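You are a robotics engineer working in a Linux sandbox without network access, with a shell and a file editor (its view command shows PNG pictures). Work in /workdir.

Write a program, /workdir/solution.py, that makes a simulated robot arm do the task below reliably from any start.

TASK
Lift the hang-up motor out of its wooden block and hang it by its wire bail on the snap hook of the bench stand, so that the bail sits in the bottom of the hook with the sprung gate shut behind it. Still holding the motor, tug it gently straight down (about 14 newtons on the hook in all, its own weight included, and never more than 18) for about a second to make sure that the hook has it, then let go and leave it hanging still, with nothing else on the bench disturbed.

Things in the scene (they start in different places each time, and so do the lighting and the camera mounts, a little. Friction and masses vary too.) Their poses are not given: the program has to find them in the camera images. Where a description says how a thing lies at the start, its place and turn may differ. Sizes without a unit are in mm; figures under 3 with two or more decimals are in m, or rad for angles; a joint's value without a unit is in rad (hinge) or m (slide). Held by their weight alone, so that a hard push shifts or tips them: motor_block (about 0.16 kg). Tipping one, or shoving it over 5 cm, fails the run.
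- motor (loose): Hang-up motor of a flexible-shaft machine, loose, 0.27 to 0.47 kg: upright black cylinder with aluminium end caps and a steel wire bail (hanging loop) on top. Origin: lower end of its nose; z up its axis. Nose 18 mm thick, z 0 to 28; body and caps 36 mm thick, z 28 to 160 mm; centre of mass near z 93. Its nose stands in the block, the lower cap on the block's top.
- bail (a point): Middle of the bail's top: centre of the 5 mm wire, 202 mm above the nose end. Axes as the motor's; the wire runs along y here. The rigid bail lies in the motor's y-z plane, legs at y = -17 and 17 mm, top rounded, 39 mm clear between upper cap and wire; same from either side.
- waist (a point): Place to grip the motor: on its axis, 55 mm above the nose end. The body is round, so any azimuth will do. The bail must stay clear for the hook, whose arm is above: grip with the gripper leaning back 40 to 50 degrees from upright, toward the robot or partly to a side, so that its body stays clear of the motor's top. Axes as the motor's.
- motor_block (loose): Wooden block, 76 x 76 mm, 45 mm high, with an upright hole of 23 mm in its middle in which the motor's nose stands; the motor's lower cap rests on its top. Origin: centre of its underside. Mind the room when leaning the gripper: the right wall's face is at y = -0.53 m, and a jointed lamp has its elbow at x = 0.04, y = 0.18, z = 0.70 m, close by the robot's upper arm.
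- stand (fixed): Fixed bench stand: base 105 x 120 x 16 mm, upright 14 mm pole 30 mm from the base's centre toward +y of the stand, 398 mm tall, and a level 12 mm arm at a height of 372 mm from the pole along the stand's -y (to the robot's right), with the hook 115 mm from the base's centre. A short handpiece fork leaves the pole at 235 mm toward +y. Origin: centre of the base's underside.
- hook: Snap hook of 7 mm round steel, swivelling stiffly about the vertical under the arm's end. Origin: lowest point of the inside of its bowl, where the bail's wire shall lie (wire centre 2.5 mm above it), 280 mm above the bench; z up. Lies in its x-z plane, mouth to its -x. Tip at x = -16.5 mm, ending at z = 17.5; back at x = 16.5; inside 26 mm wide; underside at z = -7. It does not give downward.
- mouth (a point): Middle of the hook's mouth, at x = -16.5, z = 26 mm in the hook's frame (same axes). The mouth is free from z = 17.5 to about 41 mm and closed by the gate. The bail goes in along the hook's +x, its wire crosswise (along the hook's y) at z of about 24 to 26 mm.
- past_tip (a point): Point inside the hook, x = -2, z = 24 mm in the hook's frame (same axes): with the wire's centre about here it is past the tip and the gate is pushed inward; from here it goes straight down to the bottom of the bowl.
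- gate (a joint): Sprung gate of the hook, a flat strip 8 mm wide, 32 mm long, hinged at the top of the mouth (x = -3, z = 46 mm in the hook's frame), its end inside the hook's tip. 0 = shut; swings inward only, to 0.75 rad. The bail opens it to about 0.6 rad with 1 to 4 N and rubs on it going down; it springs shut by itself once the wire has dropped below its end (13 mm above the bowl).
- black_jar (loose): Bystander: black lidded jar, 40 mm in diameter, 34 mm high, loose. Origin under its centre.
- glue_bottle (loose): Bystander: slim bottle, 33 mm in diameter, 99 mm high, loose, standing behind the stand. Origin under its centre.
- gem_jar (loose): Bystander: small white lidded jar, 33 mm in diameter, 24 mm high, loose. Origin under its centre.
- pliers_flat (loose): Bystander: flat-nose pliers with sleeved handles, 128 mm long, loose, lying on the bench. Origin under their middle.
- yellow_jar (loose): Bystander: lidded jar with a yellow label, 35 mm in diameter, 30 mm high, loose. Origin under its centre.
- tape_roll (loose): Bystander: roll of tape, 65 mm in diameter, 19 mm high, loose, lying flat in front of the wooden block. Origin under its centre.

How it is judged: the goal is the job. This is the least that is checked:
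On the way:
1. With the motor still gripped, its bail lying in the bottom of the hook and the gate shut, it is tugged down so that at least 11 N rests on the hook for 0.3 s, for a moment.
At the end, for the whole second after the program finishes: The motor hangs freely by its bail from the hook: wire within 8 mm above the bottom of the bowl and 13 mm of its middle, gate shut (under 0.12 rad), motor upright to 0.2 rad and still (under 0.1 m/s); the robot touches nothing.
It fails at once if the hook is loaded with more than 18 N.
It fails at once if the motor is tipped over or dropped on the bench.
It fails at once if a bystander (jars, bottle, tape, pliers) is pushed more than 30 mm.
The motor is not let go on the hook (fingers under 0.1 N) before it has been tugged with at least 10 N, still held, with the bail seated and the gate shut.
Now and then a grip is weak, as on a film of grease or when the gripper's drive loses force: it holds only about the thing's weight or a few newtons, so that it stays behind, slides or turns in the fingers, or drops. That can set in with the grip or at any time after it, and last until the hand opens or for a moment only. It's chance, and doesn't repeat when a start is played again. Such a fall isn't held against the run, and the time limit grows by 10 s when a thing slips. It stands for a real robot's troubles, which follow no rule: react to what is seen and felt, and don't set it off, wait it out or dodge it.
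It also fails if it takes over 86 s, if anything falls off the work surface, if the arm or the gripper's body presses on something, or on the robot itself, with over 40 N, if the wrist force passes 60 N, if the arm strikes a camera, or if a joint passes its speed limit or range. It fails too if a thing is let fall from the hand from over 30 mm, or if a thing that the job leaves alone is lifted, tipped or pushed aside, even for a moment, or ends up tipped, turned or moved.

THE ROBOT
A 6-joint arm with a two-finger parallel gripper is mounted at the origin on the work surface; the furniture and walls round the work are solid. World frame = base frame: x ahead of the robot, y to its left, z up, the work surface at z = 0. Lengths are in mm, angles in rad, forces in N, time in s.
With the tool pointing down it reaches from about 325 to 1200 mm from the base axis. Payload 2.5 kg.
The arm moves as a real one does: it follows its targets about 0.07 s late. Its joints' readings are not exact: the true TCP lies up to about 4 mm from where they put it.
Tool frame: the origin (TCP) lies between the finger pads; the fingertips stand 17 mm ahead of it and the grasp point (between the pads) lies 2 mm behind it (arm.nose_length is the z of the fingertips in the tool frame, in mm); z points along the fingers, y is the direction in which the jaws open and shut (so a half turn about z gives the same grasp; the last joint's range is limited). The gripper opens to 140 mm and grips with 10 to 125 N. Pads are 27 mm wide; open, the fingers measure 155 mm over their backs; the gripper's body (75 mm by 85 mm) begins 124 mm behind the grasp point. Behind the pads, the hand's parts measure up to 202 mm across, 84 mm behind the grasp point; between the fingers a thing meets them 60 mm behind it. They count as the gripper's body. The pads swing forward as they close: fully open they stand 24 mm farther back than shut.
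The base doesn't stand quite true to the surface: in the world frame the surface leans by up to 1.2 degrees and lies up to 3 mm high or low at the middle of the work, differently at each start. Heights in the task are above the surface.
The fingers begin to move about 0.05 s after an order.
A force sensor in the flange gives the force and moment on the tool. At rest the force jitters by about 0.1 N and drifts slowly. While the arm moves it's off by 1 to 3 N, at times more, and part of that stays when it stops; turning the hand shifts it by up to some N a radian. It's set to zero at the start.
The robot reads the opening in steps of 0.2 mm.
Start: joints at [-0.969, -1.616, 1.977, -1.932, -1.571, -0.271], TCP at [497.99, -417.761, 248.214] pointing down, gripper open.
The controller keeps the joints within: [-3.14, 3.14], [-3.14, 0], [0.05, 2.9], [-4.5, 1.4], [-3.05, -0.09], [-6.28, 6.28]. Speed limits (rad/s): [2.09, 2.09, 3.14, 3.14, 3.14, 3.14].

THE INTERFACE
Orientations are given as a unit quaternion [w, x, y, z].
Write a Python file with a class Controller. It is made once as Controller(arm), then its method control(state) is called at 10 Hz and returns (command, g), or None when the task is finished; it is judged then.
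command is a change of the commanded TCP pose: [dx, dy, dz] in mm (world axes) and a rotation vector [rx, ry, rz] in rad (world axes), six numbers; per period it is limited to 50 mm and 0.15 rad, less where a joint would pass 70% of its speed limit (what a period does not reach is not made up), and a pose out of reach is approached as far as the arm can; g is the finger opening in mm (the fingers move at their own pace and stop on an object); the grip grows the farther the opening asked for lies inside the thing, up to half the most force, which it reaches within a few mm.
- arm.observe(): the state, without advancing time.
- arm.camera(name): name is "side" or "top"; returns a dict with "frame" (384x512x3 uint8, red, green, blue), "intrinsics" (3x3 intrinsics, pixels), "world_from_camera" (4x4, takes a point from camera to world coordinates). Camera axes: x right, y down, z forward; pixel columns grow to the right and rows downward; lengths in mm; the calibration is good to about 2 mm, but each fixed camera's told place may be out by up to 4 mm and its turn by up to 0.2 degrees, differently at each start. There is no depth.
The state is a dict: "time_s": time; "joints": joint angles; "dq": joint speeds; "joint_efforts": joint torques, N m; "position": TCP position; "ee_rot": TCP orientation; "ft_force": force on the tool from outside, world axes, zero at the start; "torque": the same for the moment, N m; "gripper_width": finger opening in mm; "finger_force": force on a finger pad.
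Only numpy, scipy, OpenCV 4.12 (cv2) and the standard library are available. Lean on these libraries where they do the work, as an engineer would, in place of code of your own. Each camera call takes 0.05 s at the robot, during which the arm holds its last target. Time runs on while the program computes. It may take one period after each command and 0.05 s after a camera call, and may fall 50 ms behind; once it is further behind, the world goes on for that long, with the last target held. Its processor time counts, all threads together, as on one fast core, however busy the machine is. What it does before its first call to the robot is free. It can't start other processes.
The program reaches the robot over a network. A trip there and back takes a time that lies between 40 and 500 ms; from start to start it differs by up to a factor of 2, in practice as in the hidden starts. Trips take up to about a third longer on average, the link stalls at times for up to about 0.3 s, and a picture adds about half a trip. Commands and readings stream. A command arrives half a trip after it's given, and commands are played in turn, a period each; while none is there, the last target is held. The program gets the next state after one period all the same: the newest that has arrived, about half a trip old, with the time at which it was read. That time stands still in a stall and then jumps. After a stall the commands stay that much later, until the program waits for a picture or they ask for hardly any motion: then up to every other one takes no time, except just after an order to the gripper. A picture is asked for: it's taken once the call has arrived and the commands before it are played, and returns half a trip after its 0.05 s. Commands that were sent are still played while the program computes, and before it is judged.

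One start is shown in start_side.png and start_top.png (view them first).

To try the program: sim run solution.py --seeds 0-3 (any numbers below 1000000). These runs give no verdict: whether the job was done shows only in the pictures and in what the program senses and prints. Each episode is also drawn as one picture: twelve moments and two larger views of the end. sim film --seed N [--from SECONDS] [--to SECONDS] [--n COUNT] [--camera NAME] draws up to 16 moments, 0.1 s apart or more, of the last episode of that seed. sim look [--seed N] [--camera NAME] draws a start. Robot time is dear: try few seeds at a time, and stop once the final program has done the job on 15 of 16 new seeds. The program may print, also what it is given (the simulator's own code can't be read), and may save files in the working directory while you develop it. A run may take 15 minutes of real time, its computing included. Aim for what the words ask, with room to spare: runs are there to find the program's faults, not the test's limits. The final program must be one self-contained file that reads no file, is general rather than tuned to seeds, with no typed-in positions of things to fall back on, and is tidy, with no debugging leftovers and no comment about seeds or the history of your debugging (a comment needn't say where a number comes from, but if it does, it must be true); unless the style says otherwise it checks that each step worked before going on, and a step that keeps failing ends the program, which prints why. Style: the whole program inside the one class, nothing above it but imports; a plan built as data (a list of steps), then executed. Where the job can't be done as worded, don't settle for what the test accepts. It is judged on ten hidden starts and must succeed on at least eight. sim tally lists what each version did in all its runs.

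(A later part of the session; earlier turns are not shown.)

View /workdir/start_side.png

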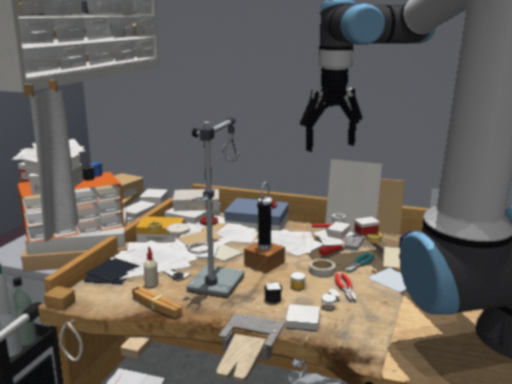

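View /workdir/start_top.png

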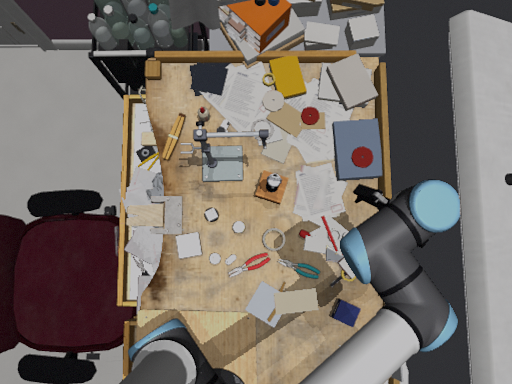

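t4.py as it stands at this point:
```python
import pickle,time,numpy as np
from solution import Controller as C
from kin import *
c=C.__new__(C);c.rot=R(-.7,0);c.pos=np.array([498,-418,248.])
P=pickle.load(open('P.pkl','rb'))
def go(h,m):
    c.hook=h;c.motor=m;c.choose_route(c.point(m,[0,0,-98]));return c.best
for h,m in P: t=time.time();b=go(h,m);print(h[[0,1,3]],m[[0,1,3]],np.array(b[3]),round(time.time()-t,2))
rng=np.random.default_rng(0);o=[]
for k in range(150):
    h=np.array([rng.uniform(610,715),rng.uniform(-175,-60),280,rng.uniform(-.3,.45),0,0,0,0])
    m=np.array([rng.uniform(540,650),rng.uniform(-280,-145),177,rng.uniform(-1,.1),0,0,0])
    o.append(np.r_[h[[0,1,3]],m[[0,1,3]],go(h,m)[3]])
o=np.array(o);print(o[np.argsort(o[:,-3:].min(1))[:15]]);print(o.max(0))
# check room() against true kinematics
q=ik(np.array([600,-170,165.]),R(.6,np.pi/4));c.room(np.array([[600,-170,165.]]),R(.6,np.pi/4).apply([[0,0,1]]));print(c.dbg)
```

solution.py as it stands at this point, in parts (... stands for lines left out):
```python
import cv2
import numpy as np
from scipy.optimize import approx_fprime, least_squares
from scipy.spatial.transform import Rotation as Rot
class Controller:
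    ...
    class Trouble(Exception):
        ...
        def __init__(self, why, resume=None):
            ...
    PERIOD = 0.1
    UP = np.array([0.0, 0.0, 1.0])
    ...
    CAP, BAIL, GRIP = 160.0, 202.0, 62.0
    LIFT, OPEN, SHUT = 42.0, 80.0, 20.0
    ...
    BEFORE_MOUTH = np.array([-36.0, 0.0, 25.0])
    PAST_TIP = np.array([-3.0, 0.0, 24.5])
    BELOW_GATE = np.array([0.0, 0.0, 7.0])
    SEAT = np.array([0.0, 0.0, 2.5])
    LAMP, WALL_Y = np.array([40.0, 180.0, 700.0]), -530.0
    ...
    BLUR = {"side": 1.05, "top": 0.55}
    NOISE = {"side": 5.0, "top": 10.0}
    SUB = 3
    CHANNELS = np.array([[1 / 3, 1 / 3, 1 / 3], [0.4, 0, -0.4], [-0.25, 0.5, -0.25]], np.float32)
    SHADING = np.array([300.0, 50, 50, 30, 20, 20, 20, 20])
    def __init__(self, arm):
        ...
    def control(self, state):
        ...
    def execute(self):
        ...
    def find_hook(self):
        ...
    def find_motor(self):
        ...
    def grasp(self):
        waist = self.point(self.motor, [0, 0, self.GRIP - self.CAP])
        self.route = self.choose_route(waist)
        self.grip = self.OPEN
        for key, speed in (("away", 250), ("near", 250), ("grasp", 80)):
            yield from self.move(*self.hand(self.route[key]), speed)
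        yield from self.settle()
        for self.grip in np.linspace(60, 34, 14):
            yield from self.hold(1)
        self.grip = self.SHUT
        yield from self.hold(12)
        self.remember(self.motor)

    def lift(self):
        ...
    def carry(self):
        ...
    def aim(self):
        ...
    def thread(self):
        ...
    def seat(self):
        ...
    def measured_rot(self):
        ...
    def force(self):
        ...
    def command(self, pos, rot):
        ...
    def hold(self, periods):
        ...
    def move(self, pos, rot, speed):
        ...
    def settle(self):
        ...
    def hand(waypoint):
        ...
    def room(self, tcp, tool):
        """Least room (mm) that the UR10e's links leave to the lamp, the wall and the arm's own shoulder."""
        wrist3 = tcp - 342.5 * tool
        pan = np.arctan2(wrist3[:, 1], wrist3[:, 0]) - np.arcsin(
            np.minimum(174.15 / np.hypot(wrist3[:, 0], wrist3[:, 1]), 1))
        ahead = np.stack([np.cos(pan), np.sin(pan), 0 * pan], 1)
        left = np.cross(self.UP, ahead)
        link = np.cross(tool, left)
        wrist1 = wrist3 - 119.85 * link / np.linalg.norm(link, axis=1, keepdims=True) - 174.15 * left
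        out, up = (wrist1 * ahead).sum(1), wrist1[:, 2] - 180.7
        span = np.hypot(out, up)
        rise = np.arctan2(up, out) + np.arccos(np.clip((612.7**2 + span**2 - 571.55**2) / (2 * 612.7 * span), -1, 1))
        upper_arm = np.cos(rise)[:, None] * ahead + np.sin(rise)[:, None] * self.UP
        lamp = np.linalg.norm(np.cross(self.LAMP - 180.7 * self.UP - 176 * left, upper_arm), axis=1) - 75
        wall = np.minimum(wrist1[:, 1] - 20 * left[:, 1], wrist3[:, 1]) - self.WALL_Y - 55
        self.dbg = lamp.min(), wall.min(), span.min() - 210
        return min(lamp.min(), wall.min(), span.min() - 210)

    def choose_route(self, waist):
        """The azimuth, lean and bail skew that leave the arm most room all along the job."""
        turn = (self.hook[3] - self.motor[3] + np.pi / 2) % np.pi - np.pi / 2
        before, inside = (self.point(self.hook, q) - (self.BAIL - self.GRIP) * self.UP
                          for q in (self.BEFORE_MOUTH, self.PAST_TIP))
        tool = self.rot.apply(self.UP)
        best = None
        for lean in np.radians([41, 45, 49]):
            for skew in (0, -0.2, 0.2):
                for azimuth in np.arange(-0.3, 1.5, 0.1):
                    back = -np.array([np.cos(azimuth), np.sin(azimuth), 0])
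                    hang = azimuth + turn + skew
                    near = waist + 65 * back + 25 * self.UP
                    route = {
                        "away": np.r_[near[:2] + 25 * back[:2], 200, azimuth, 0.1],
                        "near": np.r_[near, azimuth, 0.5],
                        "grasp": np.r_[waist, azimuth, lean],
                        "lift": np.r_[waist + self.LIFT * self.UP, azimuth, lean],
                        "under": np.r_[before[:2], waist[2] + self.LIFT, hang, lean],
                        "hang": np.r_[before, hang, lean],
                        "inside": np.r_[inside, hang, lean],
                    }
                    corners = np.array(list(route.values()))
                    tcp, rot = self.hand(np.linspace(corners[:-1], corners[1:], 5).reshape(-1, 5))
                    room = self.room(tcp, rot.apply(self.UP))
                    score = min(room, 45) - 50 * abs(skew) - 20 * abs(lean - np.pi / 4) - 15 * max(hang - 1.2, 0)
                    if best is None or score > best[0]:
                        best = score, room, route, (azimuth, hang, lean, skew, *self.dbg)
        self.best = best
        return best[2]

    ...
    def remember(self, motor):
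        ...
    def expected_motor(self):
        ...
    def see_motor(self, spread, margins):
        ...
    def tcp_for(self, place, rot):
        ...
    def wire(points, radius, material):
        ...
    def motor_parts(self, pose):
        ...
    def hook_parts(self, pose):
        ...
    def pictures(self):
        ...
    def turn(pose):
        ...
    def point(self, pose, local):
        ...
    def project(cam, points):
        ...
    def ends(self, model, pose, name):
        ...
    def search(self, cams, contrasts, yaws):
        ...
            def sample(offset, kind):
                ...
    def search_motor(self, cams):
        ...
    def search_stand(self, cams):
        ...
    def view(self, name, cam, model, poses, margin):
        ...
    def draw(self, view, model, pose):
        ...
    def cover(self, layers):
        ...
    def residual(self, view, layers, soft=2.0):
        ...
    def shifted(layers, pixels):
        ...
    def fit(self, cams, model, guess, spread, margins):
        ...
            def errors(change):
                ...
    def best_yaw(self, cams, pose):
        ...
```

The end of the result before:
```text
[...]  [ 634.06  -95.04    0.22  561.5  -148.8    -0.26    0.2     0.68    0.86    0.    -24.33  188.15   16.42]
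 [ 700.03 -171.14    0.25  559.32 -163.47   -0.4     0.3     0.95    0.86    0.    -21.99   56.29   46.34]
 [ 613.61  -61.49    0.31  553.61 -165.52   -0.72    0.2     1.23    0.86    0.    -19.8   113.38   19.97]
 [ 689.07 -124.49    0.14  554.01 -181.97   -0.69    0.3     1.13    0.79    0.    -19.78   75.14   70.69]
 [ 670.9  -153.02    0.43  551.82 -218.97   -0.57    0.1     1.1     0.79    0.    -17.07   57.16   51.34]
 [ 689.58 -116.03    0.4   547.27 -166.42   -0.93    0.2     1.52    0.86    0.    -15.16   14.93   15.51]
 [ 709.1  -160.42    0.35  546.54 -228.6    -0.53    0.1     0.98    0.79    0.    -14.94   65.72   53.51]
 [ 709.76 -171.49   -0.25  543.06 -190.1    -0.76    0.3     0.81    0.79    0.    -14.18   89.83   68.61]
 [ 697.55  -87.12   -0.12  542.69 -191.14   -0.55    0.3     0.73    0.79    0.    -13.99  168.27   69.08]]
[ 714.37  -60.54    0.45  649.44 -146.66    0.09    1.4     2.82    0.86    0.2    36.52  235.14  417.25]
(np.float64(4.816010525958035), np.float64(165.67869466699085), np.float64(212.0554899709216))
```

```bash
cd /workdir; python3 - <<'E'
s=open('solution.py').read()
s=s.replace('''"away": np.r_[near[:2] + 25 * back[:2], 200, azimuth, 0.1],''','''"away": np.r_[near[:2] + 25 * back[:2], 140, azimuth, 0.2],''')
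s=s.replace("self.dbg = lamp.min(), wall.min(), span.min() - 210","self.dbg = lamp.min(), wall.min(), span.min() - 210; self.dbg2=lamp,wall")
open('solution.py','w').write(s)
E
cat > t5.py <<'E'
exec(open('t4.py').read().split("for h,m in P")[0])
for h,m in P:
    b=go(h,m);print(np.array(b[3]));t,r=c.hand(np.array(list(b[2].values())));c.room(t,r.apply(c.UP));print('   ',c.dbg2[0].round(),c.dbg2[1].round())
E
python3 t5.py
```

```text
[  1.2    1.66   0.72  -0.2   41.19  39.47 345.88]
    [ 41. 100. 134. 108. 136. 118. 130.] [92. 44. 42. 42. 53. 53. 55.]
[  1.4    1.79   0.72   0.    32.68  44.48 364.32]
    [ 33. 100. 133. 108. 154. 136. 148.] [115.  61.  58.  58.  45.  45.  47.]
[  1.1    2.18   0.72   0.    24.51  26.98 306.41]
    [ 25.  91. 128.  99. 184. 167. 182.] [103.  61.  58.  58.  68.  68.  69.]
[  0.8    1.25   0.72   0.2   34.11  41.66 283.05]
    [ 39.  90. 130. 100.  60.  34.  48.] [ 86.  42.  45.  45. 106. 106. 103.]
[  0.9    2.03   0.72   0.    12.21   4.75 270.88]
    [ 12.  66. 107.  76. 177. 161. 174.] [118.  86.  88.  88.  13.  13.  13.]
[  1.     1.86   0.72   0.    31.41  33.92 306.26]
    [ 31.  89. 127.  97. 164. 145. 161.] [102.  65.  64.  64.  45.  45.  43.]
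[  0.5    1.66   0.72   0.    37.09  40.92 251.58]
    [ 37.  77. 134.  99. 156. 137. 148.] [102.  96.  97.  97.  51.  51.  56.]
[  1.     1.28   0.72   0.    44.04  48.2  320.27]
    [ 44. 100. 136. 108.  78.  51.  70.] [ 87.  50.  48.  48. 121. 121. 115.]
[  1.4    1.37   0.72   0.    48.91  49.1  366.36]
    [ 49. 116. 149. 124.  92.  68.  88.] [106.  52.  49.  49.  97.  97.  87.]
[  1.3    1.36   0.72   0.    31.62  41.96 346.87]
    [ 32.  94. 127. 102.  90.  68.  85.] [98. 46. 42. 42. 71. 71. 64.]
```

```bash
cd /workdir; python3 - <<'E'
s=open('solution.py').read()
s=s.replace('''"away": np.r_[near[:2] + 25 * back[:2], 140, azimuth, 0.2],''','''"start": start,''')
s=s.replace('''        tool = self.rot.apply(self.UP)
        best''','''        azimuth, lean, _ = self.rot.as_euler("ZYX")
        start = np.r_[self.pos, azimuth, -lean]
        best''')
s=s.replace("np.linspace(corners[:-1], corners[1:], 5).reshape","np.linspace(corners[:-1], corners[1:], 5)[1:].reshape")
s=s.replace('(("away", 250), ("near", 250), ("grasp", 80))','(("near", 200), ("grasp", 70))')
s=s.replace("score = min(room, 45) - 50 * abs(skew) - 20 * abs(lean - np.pi / 4) - 15 * max(hang - 1.2, 0)","score = min(room, 50) - 60 * abs(skew) - 40 * abs(lean - np.pi / 4) - 15 * max(hang - 1.0, 0)")
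open('solution.py','w').write(s)
E
export OMP_NUM_THREADS=1 OPENBLAS_NUM_THREADS=1; python3 t4.py
cat > go.sh <<'E'
cat solution.py wrap.txt > dev.py; sim run dev.py --seeds $1 $2
E
sh go.sh 0 --film
```

```text
[ 666.08 -109.8     0.29] [ 580.01 -203.36   -0.37] [  1.2    1.86   0.79   0.     7.2   14.75 319.35] 0.08
[ 667.42 -115.92    0.26] [ 587.12 -151.05   -0.13] [  1.4    1.79   0.79   0.     2.65  26.89 321.32] 0.08
[ 688.51 -103.91    0.17] [ 556.83 -209.72   -0.91] [  1.1    2.18   0.79   0.     5.39   9.18 293.04] 0.08
[ 613.08 -106.15    0.16] [ 566.2  -270.1    -0.09] [  0.9    1.15   0.79   0.    13.35  16.37 296.91] 0.07
[ 635.97 -168.46    0.2 ] [ 577.64 -209.24   -0.93] [  1.     2.13   0.72   0.     2.57   3.36 292.05] 0.04
[ 682.65 -119.06    0.08] [ 589.85 -212.68   -0.78] [  1.1    1.96   0.79   0.     8.94   8.28 312.25] 0.04
[710.53 -99.49   0.38] [ 643.81 -268.18   -0.78] [  0.6    1.76   0.79   0.    15.38  15.52 268.04] 0.04
[687.2  -66.     0.02] [ 588.96 -232.7    -0.26] [  1.1    1.38   0.79   0.    12.01  17.86 321.9 ] 0.05
[654.34 -97.95  -0.1 ] [ 614.17 -153.05   -0.08] [  1.3    1.27   0.79   0.     4.99  45.2  322.78] 0.05
[ 623.04 -136.72   -0.01] [ 549.73 -193.21   -0.07] [  1.3    1.36   0.79   0.     4.18  25.97 317.96] 0.05
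[[ 634.06  -95.04    0.22  561.5  -148.8    -0.26    1.4     1.88    0.79    0.     -2.87   41.    314.02]
 [ 709.76 -171.49   -0.25  543.06 -190.1    -0.76    1.2     1.71    0.72    0.     -0.58   -1.99  296.04]
 [ 664.58 -125.93   -0.27  561.34 -152.42   -0.82    1.4     1.95    0.79    0.     -1.68   25.06  314.93]
 [ 685.41 -129.17    0.07  561.87 -154.52   -0.78    1.4     2.25    0.79    0.     -0.87   16.82  315.65]
 [ 708.78 -134.54    0.02  572.84 -148.21   -0.6     1.4     2.02    0.79    0.     -0.84   14.15  317.47]
 [ 647.14 -173.63    0.4   566.35 -243.46   -0.59    0.7     1.68    0.72    0.     -0.81    0.18  235.61]
 [ 709.1  -160.42    0.35  546.54 -228.6    -0.53    0.9     1.78    0.72    0.     -0.02   -0.15  266.35]
 [ 622.8  -166.21    0.1   558.23 -171.03   -0.98    1.3     2.38    0.79    0.     -0.14    0.14  308.42]
 [ 689.58 -116.03    0.4   547.27 -166.42   -0.93    1.4     2.72    0.79    0.      0.41   12.59  314.26]
 [ 700.03 -171.14    0.25  559.32 -163.47   -0.4     1.4     2.05    0.72    0.      1.67    0.58  317.23]
 [ 676.88 -143.97   -0.27  541.82 -170.21    0.      1.4     1.13    0.79    0.      0.71   34.39  313.6 ]
 [ 613.61  -61.49    0.31  553.61 -165.52   -0.72    1.4     2.43    0.79    0.      1.28   30.87  315.99]
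 [ 686.73 -109.9     0.43  586.16 -146.66   -0.54    1.4     2.38    0.79    0.      1.39   20.75  321.35]
 [ 617.72 -166.91    0.35  609.75 -212.96   -0.82    0.8     1.97    0.72    0.      1.43    4.76  268.36]
 [ 670.9  -153.02    0.43  551.82 -218.97   -0.57    1.      2.      0.72    0.      1.98    3.29  285.16]]
[ 714.37  -60.54    0.45  649.44 -146.66    0.09    1.4     2.72    0.86    0.2    20.22   41.    339.87]
(np.float64(4.816010525958035), np.float64(165.67869466699085), np.float64(212.0554899709216))
seed 0: ran (45.25 s, 4.01 s of it while the program computed)
  peaks (forces smoothed over 0.04 s; joint_speed as a share of its limit): {'wrist_N': 8.55, 'joint_speed': 0.29}
  printed:
    data/r000.pkl
    The motor hangs on the hook.
    ['find hook 0.0', 'find motor 0.7', 'grasp 2.6', 'lift 10.2', 'carry 12.3', 'aim 14.4', 'thread 18.4', 'seat 26.9']
seed 0 drawn, picture: /workdir/pics/film_11_0.png
1 run
```

View /workdir/pics/film_11_0.png

```bash
cd /workdir; cat > sh.py <<'E'
import pickle,sys,numpy as np
np.set_printoptions(precision=2,suppress=True,linewidth=190)
d=pickle.load(open('data/r%03d.pkl'%int(sys.argv[1]),'rb'))
for f in d['fits']:print(f[0],f[1],f[2],f[4],'d',f[4]-f[3],round(f[5],2))
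if len(sys.argv)>2:
  a,b,k=float(sys.argv[2]),float(sys.argv[3]),int(sys.argv[4])
  for n,s,p,g in [l for l in d['log'] if a<=l[1]['time_s']<=b][::k]:
    print(n,'%.2f'%s['time_s'],p,s['position']-p,'F',s['ft_force'],'T',s['torque'],'g %.0f w %.1f ff %.1f'%(g,s['gripper_width'],s['finger_force']))
E
python3 sh.py 0 6 50 2
```

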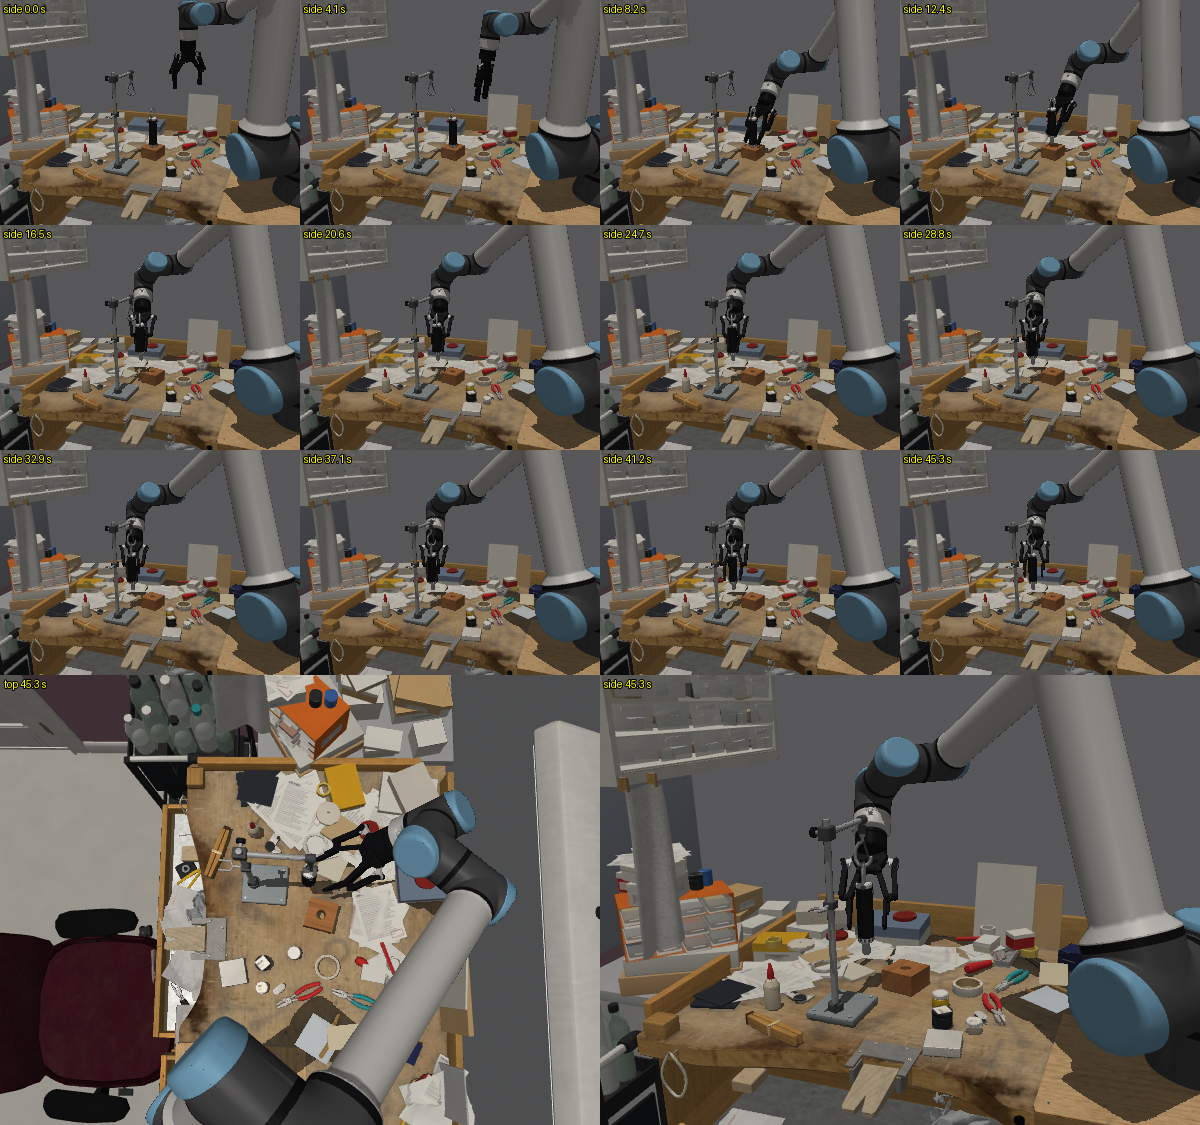

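```text
find hook 0 hook_parts [ 667.11 -115.54  275.62    0.3     0.01   -0.      4.22   -0.07] d [ 5.11  0.46 -4.38  0.36  0.01 -0.    4.22 -0.01] 0.58
find motor 0 motor_parts [ 587.03 -150.83  172.51   -0.14    0.02   -0.01    3.7 ] d [ 5.03 -2.83 -0.11 -0.14  0.02 -0.01 -0.52] 1.3
find motor 0 motor_parts [ 587.08 -150.84  172.38   -0.16    0.02   -0.01    3.72] d [ 0.05 -0.   -0.13  0.1  -0.    0.    0.02] 1.01
lift 1 motor_parts [ 590.32 -151.1   214.61   -0.19    0.02   -0.01    3.7 ] d [ 3.24 -0.26  0.23 -0.03 -0.   -0.   -0.52] 1.3
aim 2 motor_parts [ 633.9  -126.57  258.15    0.33    0.02   -0.01    3.11] d [ 1.17 -0.97 -0.27  0.06 -0.   -0.01 -1.11] 1.31
aim 3 motor_parts [ 633.38 -125.88  258.12    0.33    0.03   -0.03    2.29] d [ 0.12 -0.12 -0.29  0.01  0.01 -0.02 -1.93] 1.39
seat 4 motor_parts [ 667.57 -114.8   237.64    0.31    0.03   -0.05    1.82] d [-0.79 -0.39  1.06 -0.02 -0.   -0.02 -2.4 ] 1.56
grasp 6.02 [ 576.6  -213.43   99.69] [-3.58 -9.3   6.75] F [-10.23  -9.11  -1.79] T [-1.39  0.52  0.26] g 80 w 80.0 ff 0.0
grasp 6.20 [ 577.02 -211.48   98.79] [-1.8  -5.53  3.48] F [ -9.47 -10.3   -1.68] T [-1.43  0.46  0.24] g 80 w 80.0 ff 0.0
grasp 6.40 [ 579.03 -199.84   94.25] [ -2.51 -13.8    5.58] F [ -9.63 -10.52  -2.14] T [-1.45  0.44  0.25] g 80 w 80.0 ff 0.0
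grasp 6.60 [ 582.27 -181.02   86.9 ] [ -5.25 -30.69  12.01] F [-10.09 -10.98  -1.2 ] T [-1.45  0.47  0.26] g 80 w 80.0 ff 0.0
grasp 6.81 [ 585.52 -162.19   79.56] [ -6.51 -38.24  15.02] F [ -9.79 -11.2   -1.88] T [-1.56  0.47  0.28] g 80 w 80.0 ff 0.0
grasp 7.00 [ 587.53 -150.56   75.02] [ -5.53 -32.21  12.6 ] F [ -9.96 -10.07  -2.35] T [-1.73  0.49  0.3 ] g 80 w 80.0 ff 0.0
grasp 7.22 [ 587.8  -148.99   74.4 ] [ -2.36 -13.45   5.2 ] F [-9.96 -9.13 -3.3 ] T [-1.87  0.49  0.3 ] g 80 w 80.0 ff 0.0
grasp 7.41 [ 587.8  -148.99   74.4 ] [-0.45 -2.11  0.72] F [-9.89 -9.41 -3.51] T [-2.    0.49  0.31] g 80 w 80.0 ff 0.0
grasp 7.61 [ 587.8  -148.99   74.4 ] [-0.03  0.01 -0.09] F [-9.12 -9.44 -2.86] T [-1.95  0.47  0.3 ] g 60 w 80.0 ff 0.0
grasp 7.76 [ 587.8  -148.99   74.4 ] [ 0.01  0.   -0.  ] F [-9.02 -9.26 -3.04] T [-1.95  0.47  0.29] g 56 w 80.0 ff 0.0
grasp 8.00 [ 587.8  -148.99   74.4 ] [ 0.   -0.01  0.01] F [-9.03 -9.18 -2.98] T [-1.95  0.47  0.29] g 52 w 61.3 ff 0.0
grasp 8.20 [ 587.8  -148.99   74.4 ] [0. 0. 0.] F [-8.87 -9.49 -3.02] T [-1.95  0.47  0.3 ] g 48 w 56.1 ff 0.0
grasp 8.42 [ 587.8  -148.99   74.4 ] [ 0.   -0.    0.01] F [-8.92 -9.31 -2.95] T [-1.96  0.48  0.29] g 44 w 51.2 ff 0.0
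grasp 8.62 [ 587.8  -148.99   74.4 ] [ 0.   -0.01  0.  ] F [-9.25 -9.7  -2.81] T [-1.96  0.47  0.3 ] g 40 w 47.1 ff 0.0
grasp 8.81 [ 587.8  -148.99   74.4 ] [0.   0.   0.01] F [-9.06 -9.56 -2.76] T [-1.95  0.47  0.29] g 36 w 44.0 ff 0.0
grasp 9.01 [ 587.8  -148.99   74.4 ] [-0.04  0.02 -0.02] F [-10.67  -9.33  -3.96] T [-2.19  0.85  0.65] g 20 w 39.9 ff 0.7
grasp 9.20 [ 587.8  -148.99   74.4 ] [-0.08  0.04 -0.06] F [-8.48 -9.74 -3.42] T [-2.09  0.31  0.08] g 20 w 36.0 ff 0.6
grasp 9.41 [ 587.8  -148.99   74.4 ] [ 0.06 -0.09  0.16] F [-11.3   -9.99   1.97] T [-1.01  0.8   0.73] g 20 w 33.1 ff 61.1
grasp 9.62 [ 587.8  -148.99   74.4 ] [ 0.06 -0.09  0.16] F [-11.24 -10.16   1.9 ] T [-1.02  0.8   0.74] g 20 w 33.1 ff 61.1
grasp 9.78 [ 587.8  -148.99   74.4 ] [ 0.06 -0.09  0.17] F [-11.27 -10.25   1.76] T [-1.02  0.8   0.72] g 20 w 33.1 ff 61.1
grasp 10.01 [ 587.8  -148.99   74.4 ] [ 0.06 -0.09  0.16] F [-11.21 -10.25   2.05] T [-1.01  0.8   0.72] g 20 w 33.1 ff 61.1
lift 10.21 [ 587.8  -148.99   75.67] [ 0.06 -0.09 -1.1 ] F [-11.19 -10.13   1.81] T [-1.02  0.81  0.73] g 20 w 33.1 ff 61.1
lift 10.40 [ 587.8  -148.99   84.9 ] [  0.06  -0.09 -10.34] F [-11.31 -10.16   1.91] T [-1.02  0.8   0.73] g 20 w 33.1 ff 61.1
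lift 10.62 [ 587.8  -148.99   99.05] [ -0.2    0.11 -23.36] F [-9.46 -9.67 -7.09] T [-2.93  0.67  0.32] g 20 w 33.1 ff 61.3
lift 10.82 [ 587.8  -148.99  111.49] [ -0.21   0.14 -26.79] F [ -9.95 -10.06  -7.1 ] T [-2.89  0.66  0.31] g 20 w 33.1 ff 61.4
lift 11.00 [ 587.8  -148.99  116.4 ] [ -0.16   0.08 -18.88] F [-9.22 -9.39 -7.59] T [-2.83  0.64  0.31] g 20 w 33.1 ff 61.4
lift 11.22 [ 587.8  -148.99  116.4 ] [-0.1   0.03 -5.29] F [-10.4   -9.02  -7.48] T [-2.78  0.62  0.31] g 20 w 33.1 ff 61.4
lift 11.38 [ 587.8  -148.99  116.4 ] [-0.08  0.01 -0.52] F [-10.32  -9.45  -6.89] T [-2.82  0.65  0.33] g 20 w 33.1 ff 61.4
carry 13.07 [ 593.91 -145.45  116.4 ] [-6.27 -3.46 -0.19] F [-9.66 -9.26 -7.44] T [-2.85  0.64  0.31] g 20 w 33.1 ff 61.4
carry 13.26 [ 608.67 -136.91  116.4 ] [-20.58 -11.58  -0.23] F [-10.35  -9.58  -7.37] T [-2.88  0.68  0.38] g 20 w 33.1 ff 61.4
carry 13.47 [ 623.42 -128.36  116.4 ] [-28.24 -16.04  -0.23] F [-11.4  -10.18  -6.33] T [-2.92  0.52  0.44] g 20 w 33.1 ff 61.4
carry 13.67 [ 629.53 -124.82  116.4 ] [-19.15 -11.09  -0.16] F [ -8.99 -11.22  -6.46] T [-2.9  -0.03  0.35] g 20 w 33.1 ff 61.4
carry 13.88 [ 629.53 -124.82  127.35] [ -6.03  -3.46 -11.15] F [ -8.3  -11.43  -6.48] T [-2.8  -0.54  0.24] g 20 w 33.1 ff 61.4
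carry 14.07 [ 629.53 -124.82  149.26] [ -0.08   0.1  -32.71] F [ -7.62 -12.16  -7.35] T [-2.89 -0.7   0.3 ] g 20 w 33.1 ff 61.4
carry 14.28 [ 629.53 -124.82  160.21] [ -0.22   0.18 -32.27] F [ -8.42 -13.18  -7.94] T [-2.95 -0.62  0.4 ] g 20 w 33.1 ff 61.4
aim 14.45 [ 629.53 -124.82  160.21] [ -0.09   0.02 -13.2 ] F [ -8.67 -12.62  -6.37] T [-2.72 -0.55  0.41] g 20 w 33.1 ff 61.4
aim 14.66 [ 629.53 -124.82  160.21] [ 0.03 -0.07 -0.43] F [ -8.56 -12.76  -6.41] T [-2.72 -0.57  0.39] g 20 w 33.1 ff 61.4
aim 16.18 [ 629.31 -124.54  160.3 ] [ 0.11 -0.25 -0.3 ] F [ -8.19 -12.71  -7.09] T [-2.84 -0.61  0.38] g 20 w 33.1 ff 61.4
aim 16.38 [ 628.96 -124.09  160.45] [ 0.44 -0.68 -0.44] F [ -8.25 -12.75  -7.09] T [-2.84 -0.6   0.39] g 20 w 33.1 ff 61.4
aim 16.59 [ 628.9  -124.01  160.48] [ 0.22 -0.4  -0.35] F [ -8.06 -12.86  -7.4 ] T [-2.85 -0.61  0.38] g 20 w 33.1 ff 61.4
aim 18.03 [ 629.08 -123.79  160.59] [-0.3  -0.18 -0.32] F [ -7.97 -12.69  -7.14] T [-2.84 -0.61  0.37] g 20 w 33.1 ff 61.4
aim 18.21 [ 629.38 -123.44  160.77] [-0.59 -0.54 -0.49] F [ -8.42 -12.58  -7.45] T [-2.85 -0.61  0.39] g 20 w 33.1 ff 61.4
thread 18.38 [ 629.43 -123.37  160.8 ] [-0.52 -0.45 -0.45] F [ -8.22 -12.67  -7.07] T [-2.84 -0.6   0.38] g 20 w 33.1 ff 61.4
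thread 18.62 [ 629.6  -123.32  160.79] [-0.35 -0.09 -0.24] F [ -8.17 -12.86  -7.36] T [-2.83 -0.61  0.38] g 20 w 33.1 ff 61.4
thread 18.77 [ 630.13 -123.16  160.79] [-0.81 -0.19 -0.2 ] F [ -8.39 -12.95  -7.11] T [-2.84 -0.6   0.39] g 20 w 33.1 ff 61.4
thread 19.01 [ 630.99 -122.89  160.78] [-1.55 -0.41 -0.19] F [ -8.31 -13.03  -7.29] T [-2.84 -0.6   0.39] g 20 w 33.1 ff 61.4
thread 19.22 [ 632.16 -122.53  160.77] [-2.23 -0.62 -0.19] F [ -8.15 -12.57  -6.87] T [-2.83 -0.59  0.38] g 20 w 33.1 ff 61.4
thread 19.43 [ 633.63 -122.07  160.76] [-2.84 -0.81 -0.18] F [ -8.42 -12.79  -7.08] T [-2.85 -0.59  0.4 ] g 20 w 33.1 ff 61.4
thread 19.62 [ 635.36 -121.53  160.74] [-3.42 -0.99 -0.18] F [ -8.01 -12.34  -6.7 ] T [-2.82 -0.59  0.38] g 20 w 33.1 ff 61.4
thread 19.82 [ 637.31 -120.93  160.72] [-3.98 -1.17 -0.17] F [ -8.61 -12.95  -6.19] T [-2.82 -0.58  0.39] g 20 w 33.1 ff 61.4
thread 20.02 [ 639.43 -120.27  160.7 ] [-4.34 -1.27 -0.17] F [ -8.58 -12.56  -6.28] T [-2.81 -0.58  0.39] g 20 w 33.1 ff 61.4
thread 20.23 [ 641.68 -119.57  160.68] [-4.66 -1.38 -0.17] F [ -8.89 -12.59  -6.61] T [-2.83 -0.58  0.4 ] g 20 w 33.1 ff 61.4
thread 20.40 [ 644.01 -118.85  160.66] [-5.16 -1.53 -0.17] F [ -8.72 -13.14  -6.42] T [-2.84 -0.58  0.39] g 20 w 33.1 ff 61.4
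thread 20.62 [ 646.36 -118.12  160.63] [-5.   -1.49 -0.16] F [ -8.11 -12.68  -6.97] T [-2.84 -0.6   0.39] g 20 w 33.1 ff 61.4
thread 20.83 [ 648.69 -117.4   160.61] [-4.92 -1.45 -0.17] F [ -8.63 -12.98  -5.86] T [-2.82 -0.59  0.39] g 20 w 33.1 ff 61.4
thread 21.01 [ 650.94 -116.7   160.59] [-5.1  -1.51 -0.17] F [ -8.96 -12.53  -6.62] T [-2.82 -0.58  0.4 ] g 20 w 33.1 ff 61.4
thread 21.22 [ 653.07 -116.04  160.57] [-4.79 -1.42 -0.17] F [ -8.14 -12.94  -5.92] T [-2.81 -0.58  0.39] g 20 w 33.1 ff 61.4
thread 21.43 [ 655.01 -115.44  160.55] [-4.36 -1.28 -0.2 ] F [ -9.93 -12.93  -6.49] T [-2.85 -0.45  0.72] g 20 w 33.1 ff 61.4
thread 21.62 [ 656.74 -114.9   160.54] [-4.15 -1.21 -0.21] F [-10.05 -13.06  -7.02] T [-2.91 -0.45  0.78] g 20 w 33.1 ff 61.4
thread 21.82 [ 658.21 -114.45  160.52] [-3.66 -1.06 -0.23] F [ -9.73 -12.9   -6.81] T [-2.94 -0.44  0.81] g 20 w 33.1 ff 61.5
thread 22.02 [ 659.39 -114.08  160.51] [-3.1  -0.89 -0.25] F [-10.36 -13.41  -6.88] T [-2.97 -0.43  0.87] g 20 w 33.1 ff 61.5
thread 22.15 [ 660.25 -113.82  160.5 ] [-2.92 -0.84 -0.24] F [-10.82 -13.39  -6.9 ] T [-2.95 -0.41  0.89] g 20 w 33.1 ff 61.5
thread 22.40 [ 660.77 -113.65  160.5 ] [-1.87 -0.49 -0.25] F [-10.96 -13.08  -6.62] T [-2.91 -0.38  0.93] g 20 w 33.1 ff 61.5
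thread 22.63 [ 660.95 -113.6   160.5 ] [-0.98 -0.23 -0.26] F [-10.74 -13.46  -6.99] T [-2.92 -0.4   0.93] g 20 w 33.1 ff 61.5
thread 22.82 [ 660.95 -113.6   160.5 ] [-0.44 -0.04 -0.27] F [-10.74 -12.75  -7.27] T [-2.94 -0.37  0.98] g 20 w 33.1 ff 61.4
thread 23.03 [ 660.95 -113.6   160.5 ] [-0.27  0.01 -0.28] F [-10.93 -13.37  -6.79] T [-2.93 -0.37  0.98] g 20 w 33.1 ff 61.4
thread 23.23 [ 660.95 -113.6   160.5 ] [-0.27  0.01 -0.28] F [-11.   -13.07  -6.87] T [-2.94 -0.36  0.98] g 20 w 33.1 ff 61.4
thread 23.43 [ 660.95 -113.6   160.5 ] [-0.26  0.01 -0.27] F [-10.76 -13.35  -6.83] T [-2.94 -0.37  0.98] g 20 w 33.1 ff 61.4
thread 23.62 [ 660.95 -113.6   160.5 ] [-0.27  0.01 -0.28] F [-10.73 -13.59  -7.  ] T [-2.94 -0.37  0.98] g 20 w 33.1 ff 61.4
thread 23.81 [ 661.   -113.58  160.17] [-0.32 -0.01  0.04] F [-11.   -13.37  -6.77] T [-2.94 -0.37  0.97] g 20 w 33.1 ff 61.4
thread 24.03 [ 661.16 -113.52  159.22] [-0.48 -0.07  0.99] F [-10.88 -13.74  -6.92] T [-2.93 -0.37  0.99] g 20 w 33.1 ff 61.4
thread 24.06 [ 661.41 -113.43  157.72] [-0.73 -0.15  2.48] F [-10.85 -13.51  -7.  ] T [-2.94 -0.37  0.98] g 20 w 33.1 ff 61.4
thread 24.42 [ 661.74 -113.31  155.78] [-0.94 -0.21  3.7 ] F [-10.58 -13.52  -6.54] T [-2.92 -0.38  0.96] g 20 w 33.1 ff 61.4
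thread 24.62 [ 662.11 -113.18  153.53] [-1.13 -0.3   4.97] F [-10.22 -13.16  -6.25] T [-2.89 -0.38  0.93] g 20 w 33.1 ff 61.4
thread 24.82 [ 662.51 -113.03  151.16] [-1.26 -0.34  5.77] F [-11.08 -12.95  -6.51] T [-2.88 -0.38  0.9 ] g 20 w 33.1 ff 61.4
thread 25.03 [ 662.9  -112.89  148.83] [-1.27 -0.35  5.88] F [-10.15 -13.11  -6.65] T [-2.89 -0.4   0.86] g 20 w 33.1 ff 61.4
thread 25.21 [ 663.25 -112.77  146.71] [-1.28 -0.35  5.98] F [-10.2  -13.01  -6.28] T [-2.88 -0.42  0.82] g 20 w 33.1 ff 61.4
thread 25.41 [ 663.54 -112.66  144.97] [-1.17 -0.32  5.34] F [ -9.82 -12.61  -6.6 ] T [-2.9  -0.45  0.78] g 20 w 33.1 ff 61.4
thread 25.61 [ 663.75 -112.59  143.74] [-1.03 -0.23  4.19] F [ -8.76 -13.24  -7.32] T [-3.08 -0.54  0.56] g 20 w 33.1 ff 61.6
thread 25.78 [ 663.86 -112.55  143.1 ] [-0.69 -0.17  3.17] F [ -8.27 -12.4   -5.59] T [-2.8  -0.57  0.39] g 20 w 33.1 ff 61.7
thread 26.03 [ 663.87 -112.54  143.01] [-0.37 -0.05  1.23] F [ -8.22 -12.8   -5.35] T [-2.81 -0.57  0.38] g 20 w 33.1 ff 61.7
thread 26.18 [ 663.87 -112.54  143.01] [-0.24 -0.    0.41] F [ -8.33 -12.82  -5.9 ] T [-2.81 -0.58  0.4 ] g 20 w 33.1 ff 61.7
thread 26.43 [ 663.87 -112.54  143.01] [-0.13  0.03 -0.23] F [ -8.49 -12.91  -6.3 ] T [-2.83 -0.57  0.4 ] g 20 w 33.1 ff 61.7
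thread 26.63 [ 663.87 -112.54  143.01] [-0.12  0.03 -0.22] F [ -8.43 -12.9   -6.52] T [-2.83 -0.59  0.39] g 20 w 33.1 ff 61.7
thread 26.81 [ 663.87 -112.54  143.01] [-0.12  0.03 -0.21] F [ -8.53 -13.19  -6.21] T [-2.82 -0.58  0.4 ] g 20 w 33.1 ff 61.7
seat 26.92 [ 663.87 -112.54  142.93] [-0.13  0.03 -0.14] F [ -8.5  -13.07  -6.26] T [-2.83 -0.58  0.4 ] g 20 w 33.1 ff 61.7
seat 27.21 [ 663.87 -112.54  142.77] [-0.12  0.03  0.03] F [ -8.84 -13.02  -6.35] T [-2.82 -0.58  0.4 ] g 20 w 33.1 ff 61.7
seat 27.40 [ 663.87 -112.54  142.61] [-0.12  0.03  0.17] F [ -8.4  -13.14  -6.17] T [-2.82 -0.57  0.39] g 20 w 33.1 ff 61.7
seat 27.61 [ 663.87 -112.54  142.45] [-0.13  0.03  0.09] F [ -8.71 -12.95  -6.1 ] T [-2.82 -0.58  0.39] g 20 w 33.1 ff 61.7
seat 27.80 [ 663.87 -112.54  142.29] [-0.13  0.03  0.09] F [ -8.6  -12.87  -6.1 ] T [-2.83 -0.58  0.4 ] g 20 w 33.1 ff 61.7
seat 28.02 [ 663.87 -112.54  142.13] [-0.12  0.03  0.08] F [ -8.81 -12.67  -6.32] T [-2.82 -0.57  0.4 ] g 20 w 33.1 ff 61.7
seat 28.23 [ 663.87 -112.54  141.97] [-0.12  0.03  0.08] F [ -8.75 -12.87  -6.16] T [-2.82 -0.58  0.4 ] g 20 w 33.1 ff 61.7
seat 28.42 [ 663.87 -112.54  141.81] [-0.12  0.04  0.08] F [ -8.95 -12.58  -5.83] T [-2.81 -0.58  0.39] g 20 w 33.1 ff 61.7
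seat 28.42 [ 663.87 -112.54  141.65] [-0.12  0.04  0.24] F [ -8.95 -12.58  -5.83] T [-2.81 -0.58  0.39] g 20 w 33.1 ff 61.7
seat 28.83 [ 663.87 -112.54  141.49] [-0.12  0.02  0.23] F [ -8.33 -12.77  -6.39] T [-2.82 -0.59  0.38] g 20 w 33.1 ff 61.7
seat 28.99 [ 663.87 -112.54  141.33] [-0.13  0.03  0.14] F [ -8.38 -13.02  -6.04] T [-2.82 -0.58  0.4 ] g 20 w 33.1 ff 61.7
seat 29.21 [ 663.87 -112.54  141.17] [-0.12  0.04  0.12] F [ -8.44 -12.91  -6.28] T [-2.83 -0.58  0.4 ] g 20 w 33.1 ff 61.7
seat 29.38 [ 663.87 -112.54  141.01] [-0.12  0.03  0.15] F [ -8.62 -12.96  -6.28] T [-2.82 -0.58  0.39] g 20 w 33.1 ff 61.7
seat 29.62 [ 663.87 -112.54  140.85] [-0.13  0.03  0.11] F [ -8.44 -12.75  -6.49] T [-2.82 -0.58  0.39] g 20 w 33.1 ff 61.7
seat 29.82 [ 663.87 -112.54  140.69] [-0.12  0.04  0.11] F [ -8.59 -12.43  -6.24] T [-2.82 -0.58  0.39] g 20 w 33.1 ff 61.7
seat 30.03 [ 663.87 -112.54  140.53] [-0.13  0.03  0.1 ] F [ -8.56 -12.81  -6.26] T [-2.82 -0.58  0.38] g 20 w 33.1 ff 61.7
seat 30.15 [ 663.87 -112.54  140.37] [-0.12  0.03  0.17] F [ -8.56 -13.01  -6.13] T [-2.82 -0.59  0.39] g 20 w 33.1 ff 61.7
seat 30.41 [ 663.87 -112.54  140.21] [-0.12  0.03  0.14] F [ -8.34 -12.92  -5.93] T [-2.74 -0.56  0.42] g 20 w 33.1 ff 61.7
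seat 30.62 [ 663.87 -112.54  140.13] [-0.09  0.01  0.07] F [ -8.61 -12.87  -4.4 ] T [-2.51 -0.46  0.46] g 20 w 33.1 ff 61.7
seat 30.82 [ 663.87 -112.54  140.05] [-0.08  0.    0.05] F [ -8.6  -13.28  -3.83] T [-2.35 -0.39  0.53] g 20 w 33.1 ff 61.8
seat 31.01 [ 663.87 -112.54  139.97] [-0.06 -0.01  0.08] F [ -8.61 -13.19  -3.35] T [-2.24 -0.34  0.53] g 20 w 33.1 ff 61.8
seat 31.21 [ 663.87 -112.54  139.89] [-0.05 -0.02  0.11] F [ -9.08 -13.41  -2.95] T [-2.16 -0.31  0.57] g 20 w 33.1 ff 61.9
seat 31.43 [ 663.87 -112.54  139.81] [-0.03 -0.04  0.13] F [ -8.84 -13.55  -2.34] T [-2.   -0.26  0.59] g 20 w 33.1 ff 61.9
seat 31.62 [ 663.87 -112.54  139.73] [-0.02 -0.03  0.17] F [ -8.94 -13.63  -1.57] T [-1.87 -0.21  0.61] g 20 w 33.1 ff 61.9
seat 31.82 [ 663.87 -112.54  139.65] [-0.01 -0.06  0.2 ] F [ -8.88 -13.65  -1.09] T [-1.82 -0.18  0.65] g 20 w 33.1 ff 62.0
seat 32.02 [ 663.87 -112.54  139.57] [ 0.01 -0.06  0.24] F [ -9.14 -13.63  -0.73] T [-1.68 -0.13  0.67] g 20 w 33.1 ff 62.0
seat 32.23 [ 663.87 -112.54  139.49] [ 0.02 -0.05  0.28] F [ -9.06 -13.56  -0.06] T [-1.53 -0.08  0.68] g 20 w 33.1 ff 62.1
seat 32.42 [ 663.87 -112.54  139.41] [ 0.02 -0.08  0.29] F [ -9.48 -13.89   0.07] T [-1.53 -0.05  0.73] g 20 w 33.1 ff 62.1
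seat 32.62 [ 663.87 -112.54  139.33] [ 0.05 -0.09  0.33] F [ -9.6  -13.96   0.61] T [-1.37 -0.    0.77] g 20 w 33.1 ff 62.1
seat 32.82 [ 663.87 -112.54  139.25] [ 0.06 -0.1   0.38] F [ -9.45 -14.     1.68] T [-1.22  0.06  0.78] g 20 w 33.1 ff 62.2
seat 33.01 [ 663.87 -112.54  139.17] [ 0.09 -0.1   0.42] F [-10.01 -14.14   2.35] T [-1.04  0.12  0.8 ] g 20 w 33.1 ff 62.2
seat 33.23 [ 663.87 -112.54  139.09] [ 0.11 -0.11  0.46] F [ -9.64 -14.15   3.62] T [-0.85  0.18  0.82] g 20 w 33.1 ff 62.3
seat 33.42 [ 663.87 -112.54  139.01] [ 0.11 -0.13  0.48] F [ -9.87 -14.28   3.87] T [-0.8   0.23  0.89] g 20 w 33.1 ff 62.3
seat 33.62 [ 663.87 -112.54  138.93] [ 0.14 -0.14  0.53] F [-10.28 -13.94   4.34] T [-0.63  0.28  0.91] g 20 w 33.1 ff 62.4
seat 33.83 [ 663.87 -112.54  138.93] [ 0.15 -0.15  0.48] F [ -9.97 -14.34   5.28] T [-0.44  0.35  0.94] g 20 w 33.1 ff 62.4
seat 34.01 [ 663.87 -112.54  138.93] [ 0.18 -0.15  0.46] F [-10.1  -14.61   5.85] T [-0.28  0.41  0.95] g 20 w 33.1 ff 62.4
seat 34.23 [ 663.87 -112.54  138.93] [ 0.18 -0.15  0.45] F [-10.07 -14.3    5.95] T [-0.26  0.41  0.96] g 20 w 33.1 ff 62.4
seat 34.39 [ 663.87 -112.54  138.93] [ 0.18 -0.15  0.46] F [-10.33 -14.4    6.12] T [-0.27  0.41  0.96] g 20 w 33.1 ff 62.4
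seat 34.62 [ 663.87 -112.54  138.93] [ 0.18 -0.16  0.46] F [-10.16 -14.34   5.88] T [-0.26  0.42  0.96] g 20 w 33.1 ff 62.4
seat 34.80 [ 663.87 -112.54  138.93] [ 0.18 -0.15  0.45] F [-10.38 -14.27   5.84] T [-0.26  0.41  0.96] g 20 w 33.1 ff 62.4
seat 35.01 [ 663.87 -112.54  138.93] [ 0.18 -0.15  0.45] F [-10.1  -14.56   5.9 ] T [-0.26  0.41  0.95] g 20 w 33.1 ff 62.4
seat 35.20 [ 663.87 -112.54  138.93] [ 0.18 -0.16  0.45] F [-10.37 -14.37   5.97] T [-0.26  0.41  0.95] g 20 w 33.1 ff 62.4
seat 35.42 [ 663.87 -112.54  138.93] [ 0.18 -0.16  0.46] F [-10.36 -14.36   5.96] T [-0.26  0.41  0.96] g 20 w 33.1 ff 62.4
seat 35.61 [ 663.87 -112.54  138.93] [ 0.18 -0.16  0.45] F [-10.27 -14.57   5.83] T [-0.27  0.41  0.95] g 20 w 33.1 ff 62.4
seat 37.09 [ 663.87 -112.54  139.01] [ 0.19 -0.15  0.37] F [-10.26 -14.32   6.09] T [-0.26  0.41  0.95] g 20 w 33.1 ff 62.4
seat 37.28 [ 663.87 -112.54  139.09] [ 0.18 -0.15  0.3 ] F [-10.22 -14.26   5.73] T [-0.29  0.39  0.95] g 20 w 33.1 ff 62.4
seat 37.50 [ 663.87 -112.54  139.17] [ 0.17 -0.15  0.25] F [ -9.73 -14.73   5.01] T [-0.5   0.32  0.9 ] g 20 w 33.1 ff 62.4
seat 37.71 [ 663.87 -112.54  139.25] [ 0.15 -0.14  0.21] F [ -9.87 -14.36   4.11] T [-0.7   0.25  0.87] g 20 w 33.1 ff 62.4
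seat 37.89 [ 663.87 -112.54  139.33] [ 0.13 -0.13  0.16] F [ -9.53 -14.38   3.55] T [-0.86  0.18  0.83] g 20 w 33.1 ff 62.4
seat 38.08 [ 663.87 -112.54  139.41] [ 0.11 -0.12  0.11] F [ -9.88 -14.32   2.78] T [-1.01  0.13  0.82] g 20 w 33.1 ff 62.3
seat 38.30 [ 663.87 -112.54  139.49] [ 0.09 -0.12  0.07] F [ -9.31 -14.4    1.62] T [-1.21  0.06  0.79] g 20 w 33.1 ff 62.3
seat 38.50 [ 663.87 -112.54  139.57] [ 0.06 -0.11  0.03] F [ -9.23 -14.49   1.18] T [-1.37  0.    0.77] g 20 w 33.1 ff 62.2
seat 38.67 [ 663.87 -112.54  139.65] [ 0.05 -0.11 -0.01] F [ -9.32 -14.28   0.43] T [-1.52 -0.04  0.75] g 20 w 33.1 ff 62.2
seat 38.89 [ 663.87 -112.54  139.73] [ 0.02 -0.1  -0.06] F [ -9.04 -14.54  -0.39] T [-1.7  -0.11  0.73] g 20 w 33.1 ff 62.1
seat 39.11 [ 663.87 -112.54  139.77] [ 0.01 -0.09 -0.05] F [ -9.12 -13.96  -1.34] T [-1.86 -0.17  0.7 ] g 20 w 33.1 ff 62.1
seat 39.29 [ 663.87 -112.54  139.77] [-0.01 -0.09 -0.01] F [ -9.14 -14.29  -1.85] T [-2.   -0.22  0.69] g 20 w 33.1 ff 62.1
seat 39.49 [ 663.87 -112.54  139.77] [-0.02 -0.09  0.01] F [ -8.91 -14.17  -2.01] T [-2.05 -0.23  0.68] g 20 w 33.1 ff 62.0
seat 39.71 [ 663.87 -112.54  139.77] [-0.03 -0.08  0.01] F [ -9.09 -14.14  -2.09] T [-2.05 -0.24  0.68] g 20 w 33.1 ff 62.0
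seat 39.91 [ 663.87 -112.54  139.77] [-0.02 -0.08  0.  ] F [ -9.12 -14.34  -1.73] T [-2.05 -0.23  0.68] g 34 w 33.1 ff 62.0
seat 40.10 [ 663.87 -112.54  139.77] [-0.02 -0.08  0.01] F [ -9.17 -14.08  -1.97] T [-2.04 -0.24  0.68] g 40 w 33.1 ff 62.0
seat 40.27 [ 663.87 -112.54  139.77] [-0.03 -0.05 -0.01] F [ -8.43 -13.58  -2.31] T [-2.05 -0.3   0.52] g 45 w 34.2 ff 34.4
seat 40.45 [ 663.87 -112.54  139.77] [-0.   -0.01  0.  ] F [ -8.28 -12.69  -2.36] T [-1.96 -0.34  0.39] g 51 w 39.4 ff 0.0
seat 40.70 [ 663.87 -112.54  139.77] [ 0. -0.  0.] F [ -8.01 -12.82  -2.28] T [-1.95 -0.33  0.38] g 56 w 46.0 ff 0.0
seat 40.87 [ 663.87 -112.54  139.77] [0. 0. 0.] F [ -8.2  -12.22  -2.35] T [-1.95 -0.33  0.38] g 62 w 50.5 ff 0.0
seat 41.09 [ 663.87 -112.54  139.77] [ 0.01 -0.    0.  ] F [ -8.28 -13.15  -1.97] T [-1.95 -0.32  0.38] g 67 w 56.1 ff 0.0
seat 41.29 [ 663.87 -112.54  139.77] [0.01 0.   0.01] F [ -8.19 -12.67  -2.13] T [-1.95 -0.32  0.38] g 70 w 61.6 ff 0.0
seat 41.50 [ 663.87 -112.54  139.77] [0.   0.   0.01] F [ -8.22 -12.68  -2.25] T [-1.95 -0.33  0.38] g 70 w 68.1 ff 0.0
seat 41.70 [ 663.87 -112.54  139.77] [ 0.01 -0.    0.01] F [ -7.94 -12.49  -2.15] T [-1.95 -0.33  0.38] g 70 w 69.9 ff 0.0
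seat 41.90 [ 663.87 -112.54  139.77] [0.01 0.   0.01] F [ -8.08 -12.91  -2.2 ] T [-1.95 -0.33  0.38] g 70 w 69.9 ff 0.0
seat 42.10 [ 664.67 -115.27  139.77] [-0.8   2.72  0.01] F [ -8.03 -12.69  -2.28] T [-1.95 -0.33  0.38] g 70 w 69.9 ff 0.0
seat 42.31 [ 669.87 -132.89  139.77] [-6.   20.35  0.  ] F [ -7.89 -12.48  -2.34] T [-1.95 -0.33  0.37] g 70 w 69.9 ff 0.0
seat 42.51 [ 675.07 -150.51  139.77] [-10.19  34.48   0.03] F [ -8.66 -11.81  -2.67] T [-1.84 -0.29  0.38] g 70 w 69.9 ff 0.0
seat 42.71 [ 675.87 -153.24  139.77] [-5.79 19.7   0.03] F [ -8.18 -12.62  -2.2 ] T [-1.96 -0.33  0.38] g 70 w 69.9 ff 0.0
seat 42.89 [ 675.87 -153.24  139.77] [-1.05  3.65 -0.02] F [ -7.98 -13.57  -3.17] T [-2.13 -0.36  0.4 ] g 70 w 69.9 ff 0.0
seat 43.11 [ 675.87 -153.24  139.77] [ 0.05 -0.11 -0.03] F [ -8.7  -12.09  -2.9 ] T [-1.96 -0.33  0.39] g 70 w 69.9 ff 0.0
seat 43.28 [ 675.87 -153.24  139.77] [ 0.   -0.   -0.01] F [ -8.43 -12.52  -2.88] T [-1.96 -0.33  0.38] g 70 w 69.9 ff 0.0
seat 43.50 [ 675.87 -153.24  139.77] [0.01 0.   0.01] F [ -8.18 -12.46  -2.82] T [-1.95 -0.34  0.39] g 70 w 69.9 ff 0.0
seat 43.68 [ 675.87 -153.24  139.77] [ 0.01 -0.01  0.01] F [ -8.81 -12.29  -2.8 ] T [-1.95 -0.33  0.38] g 70 w 69.9 ff 0.0
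```

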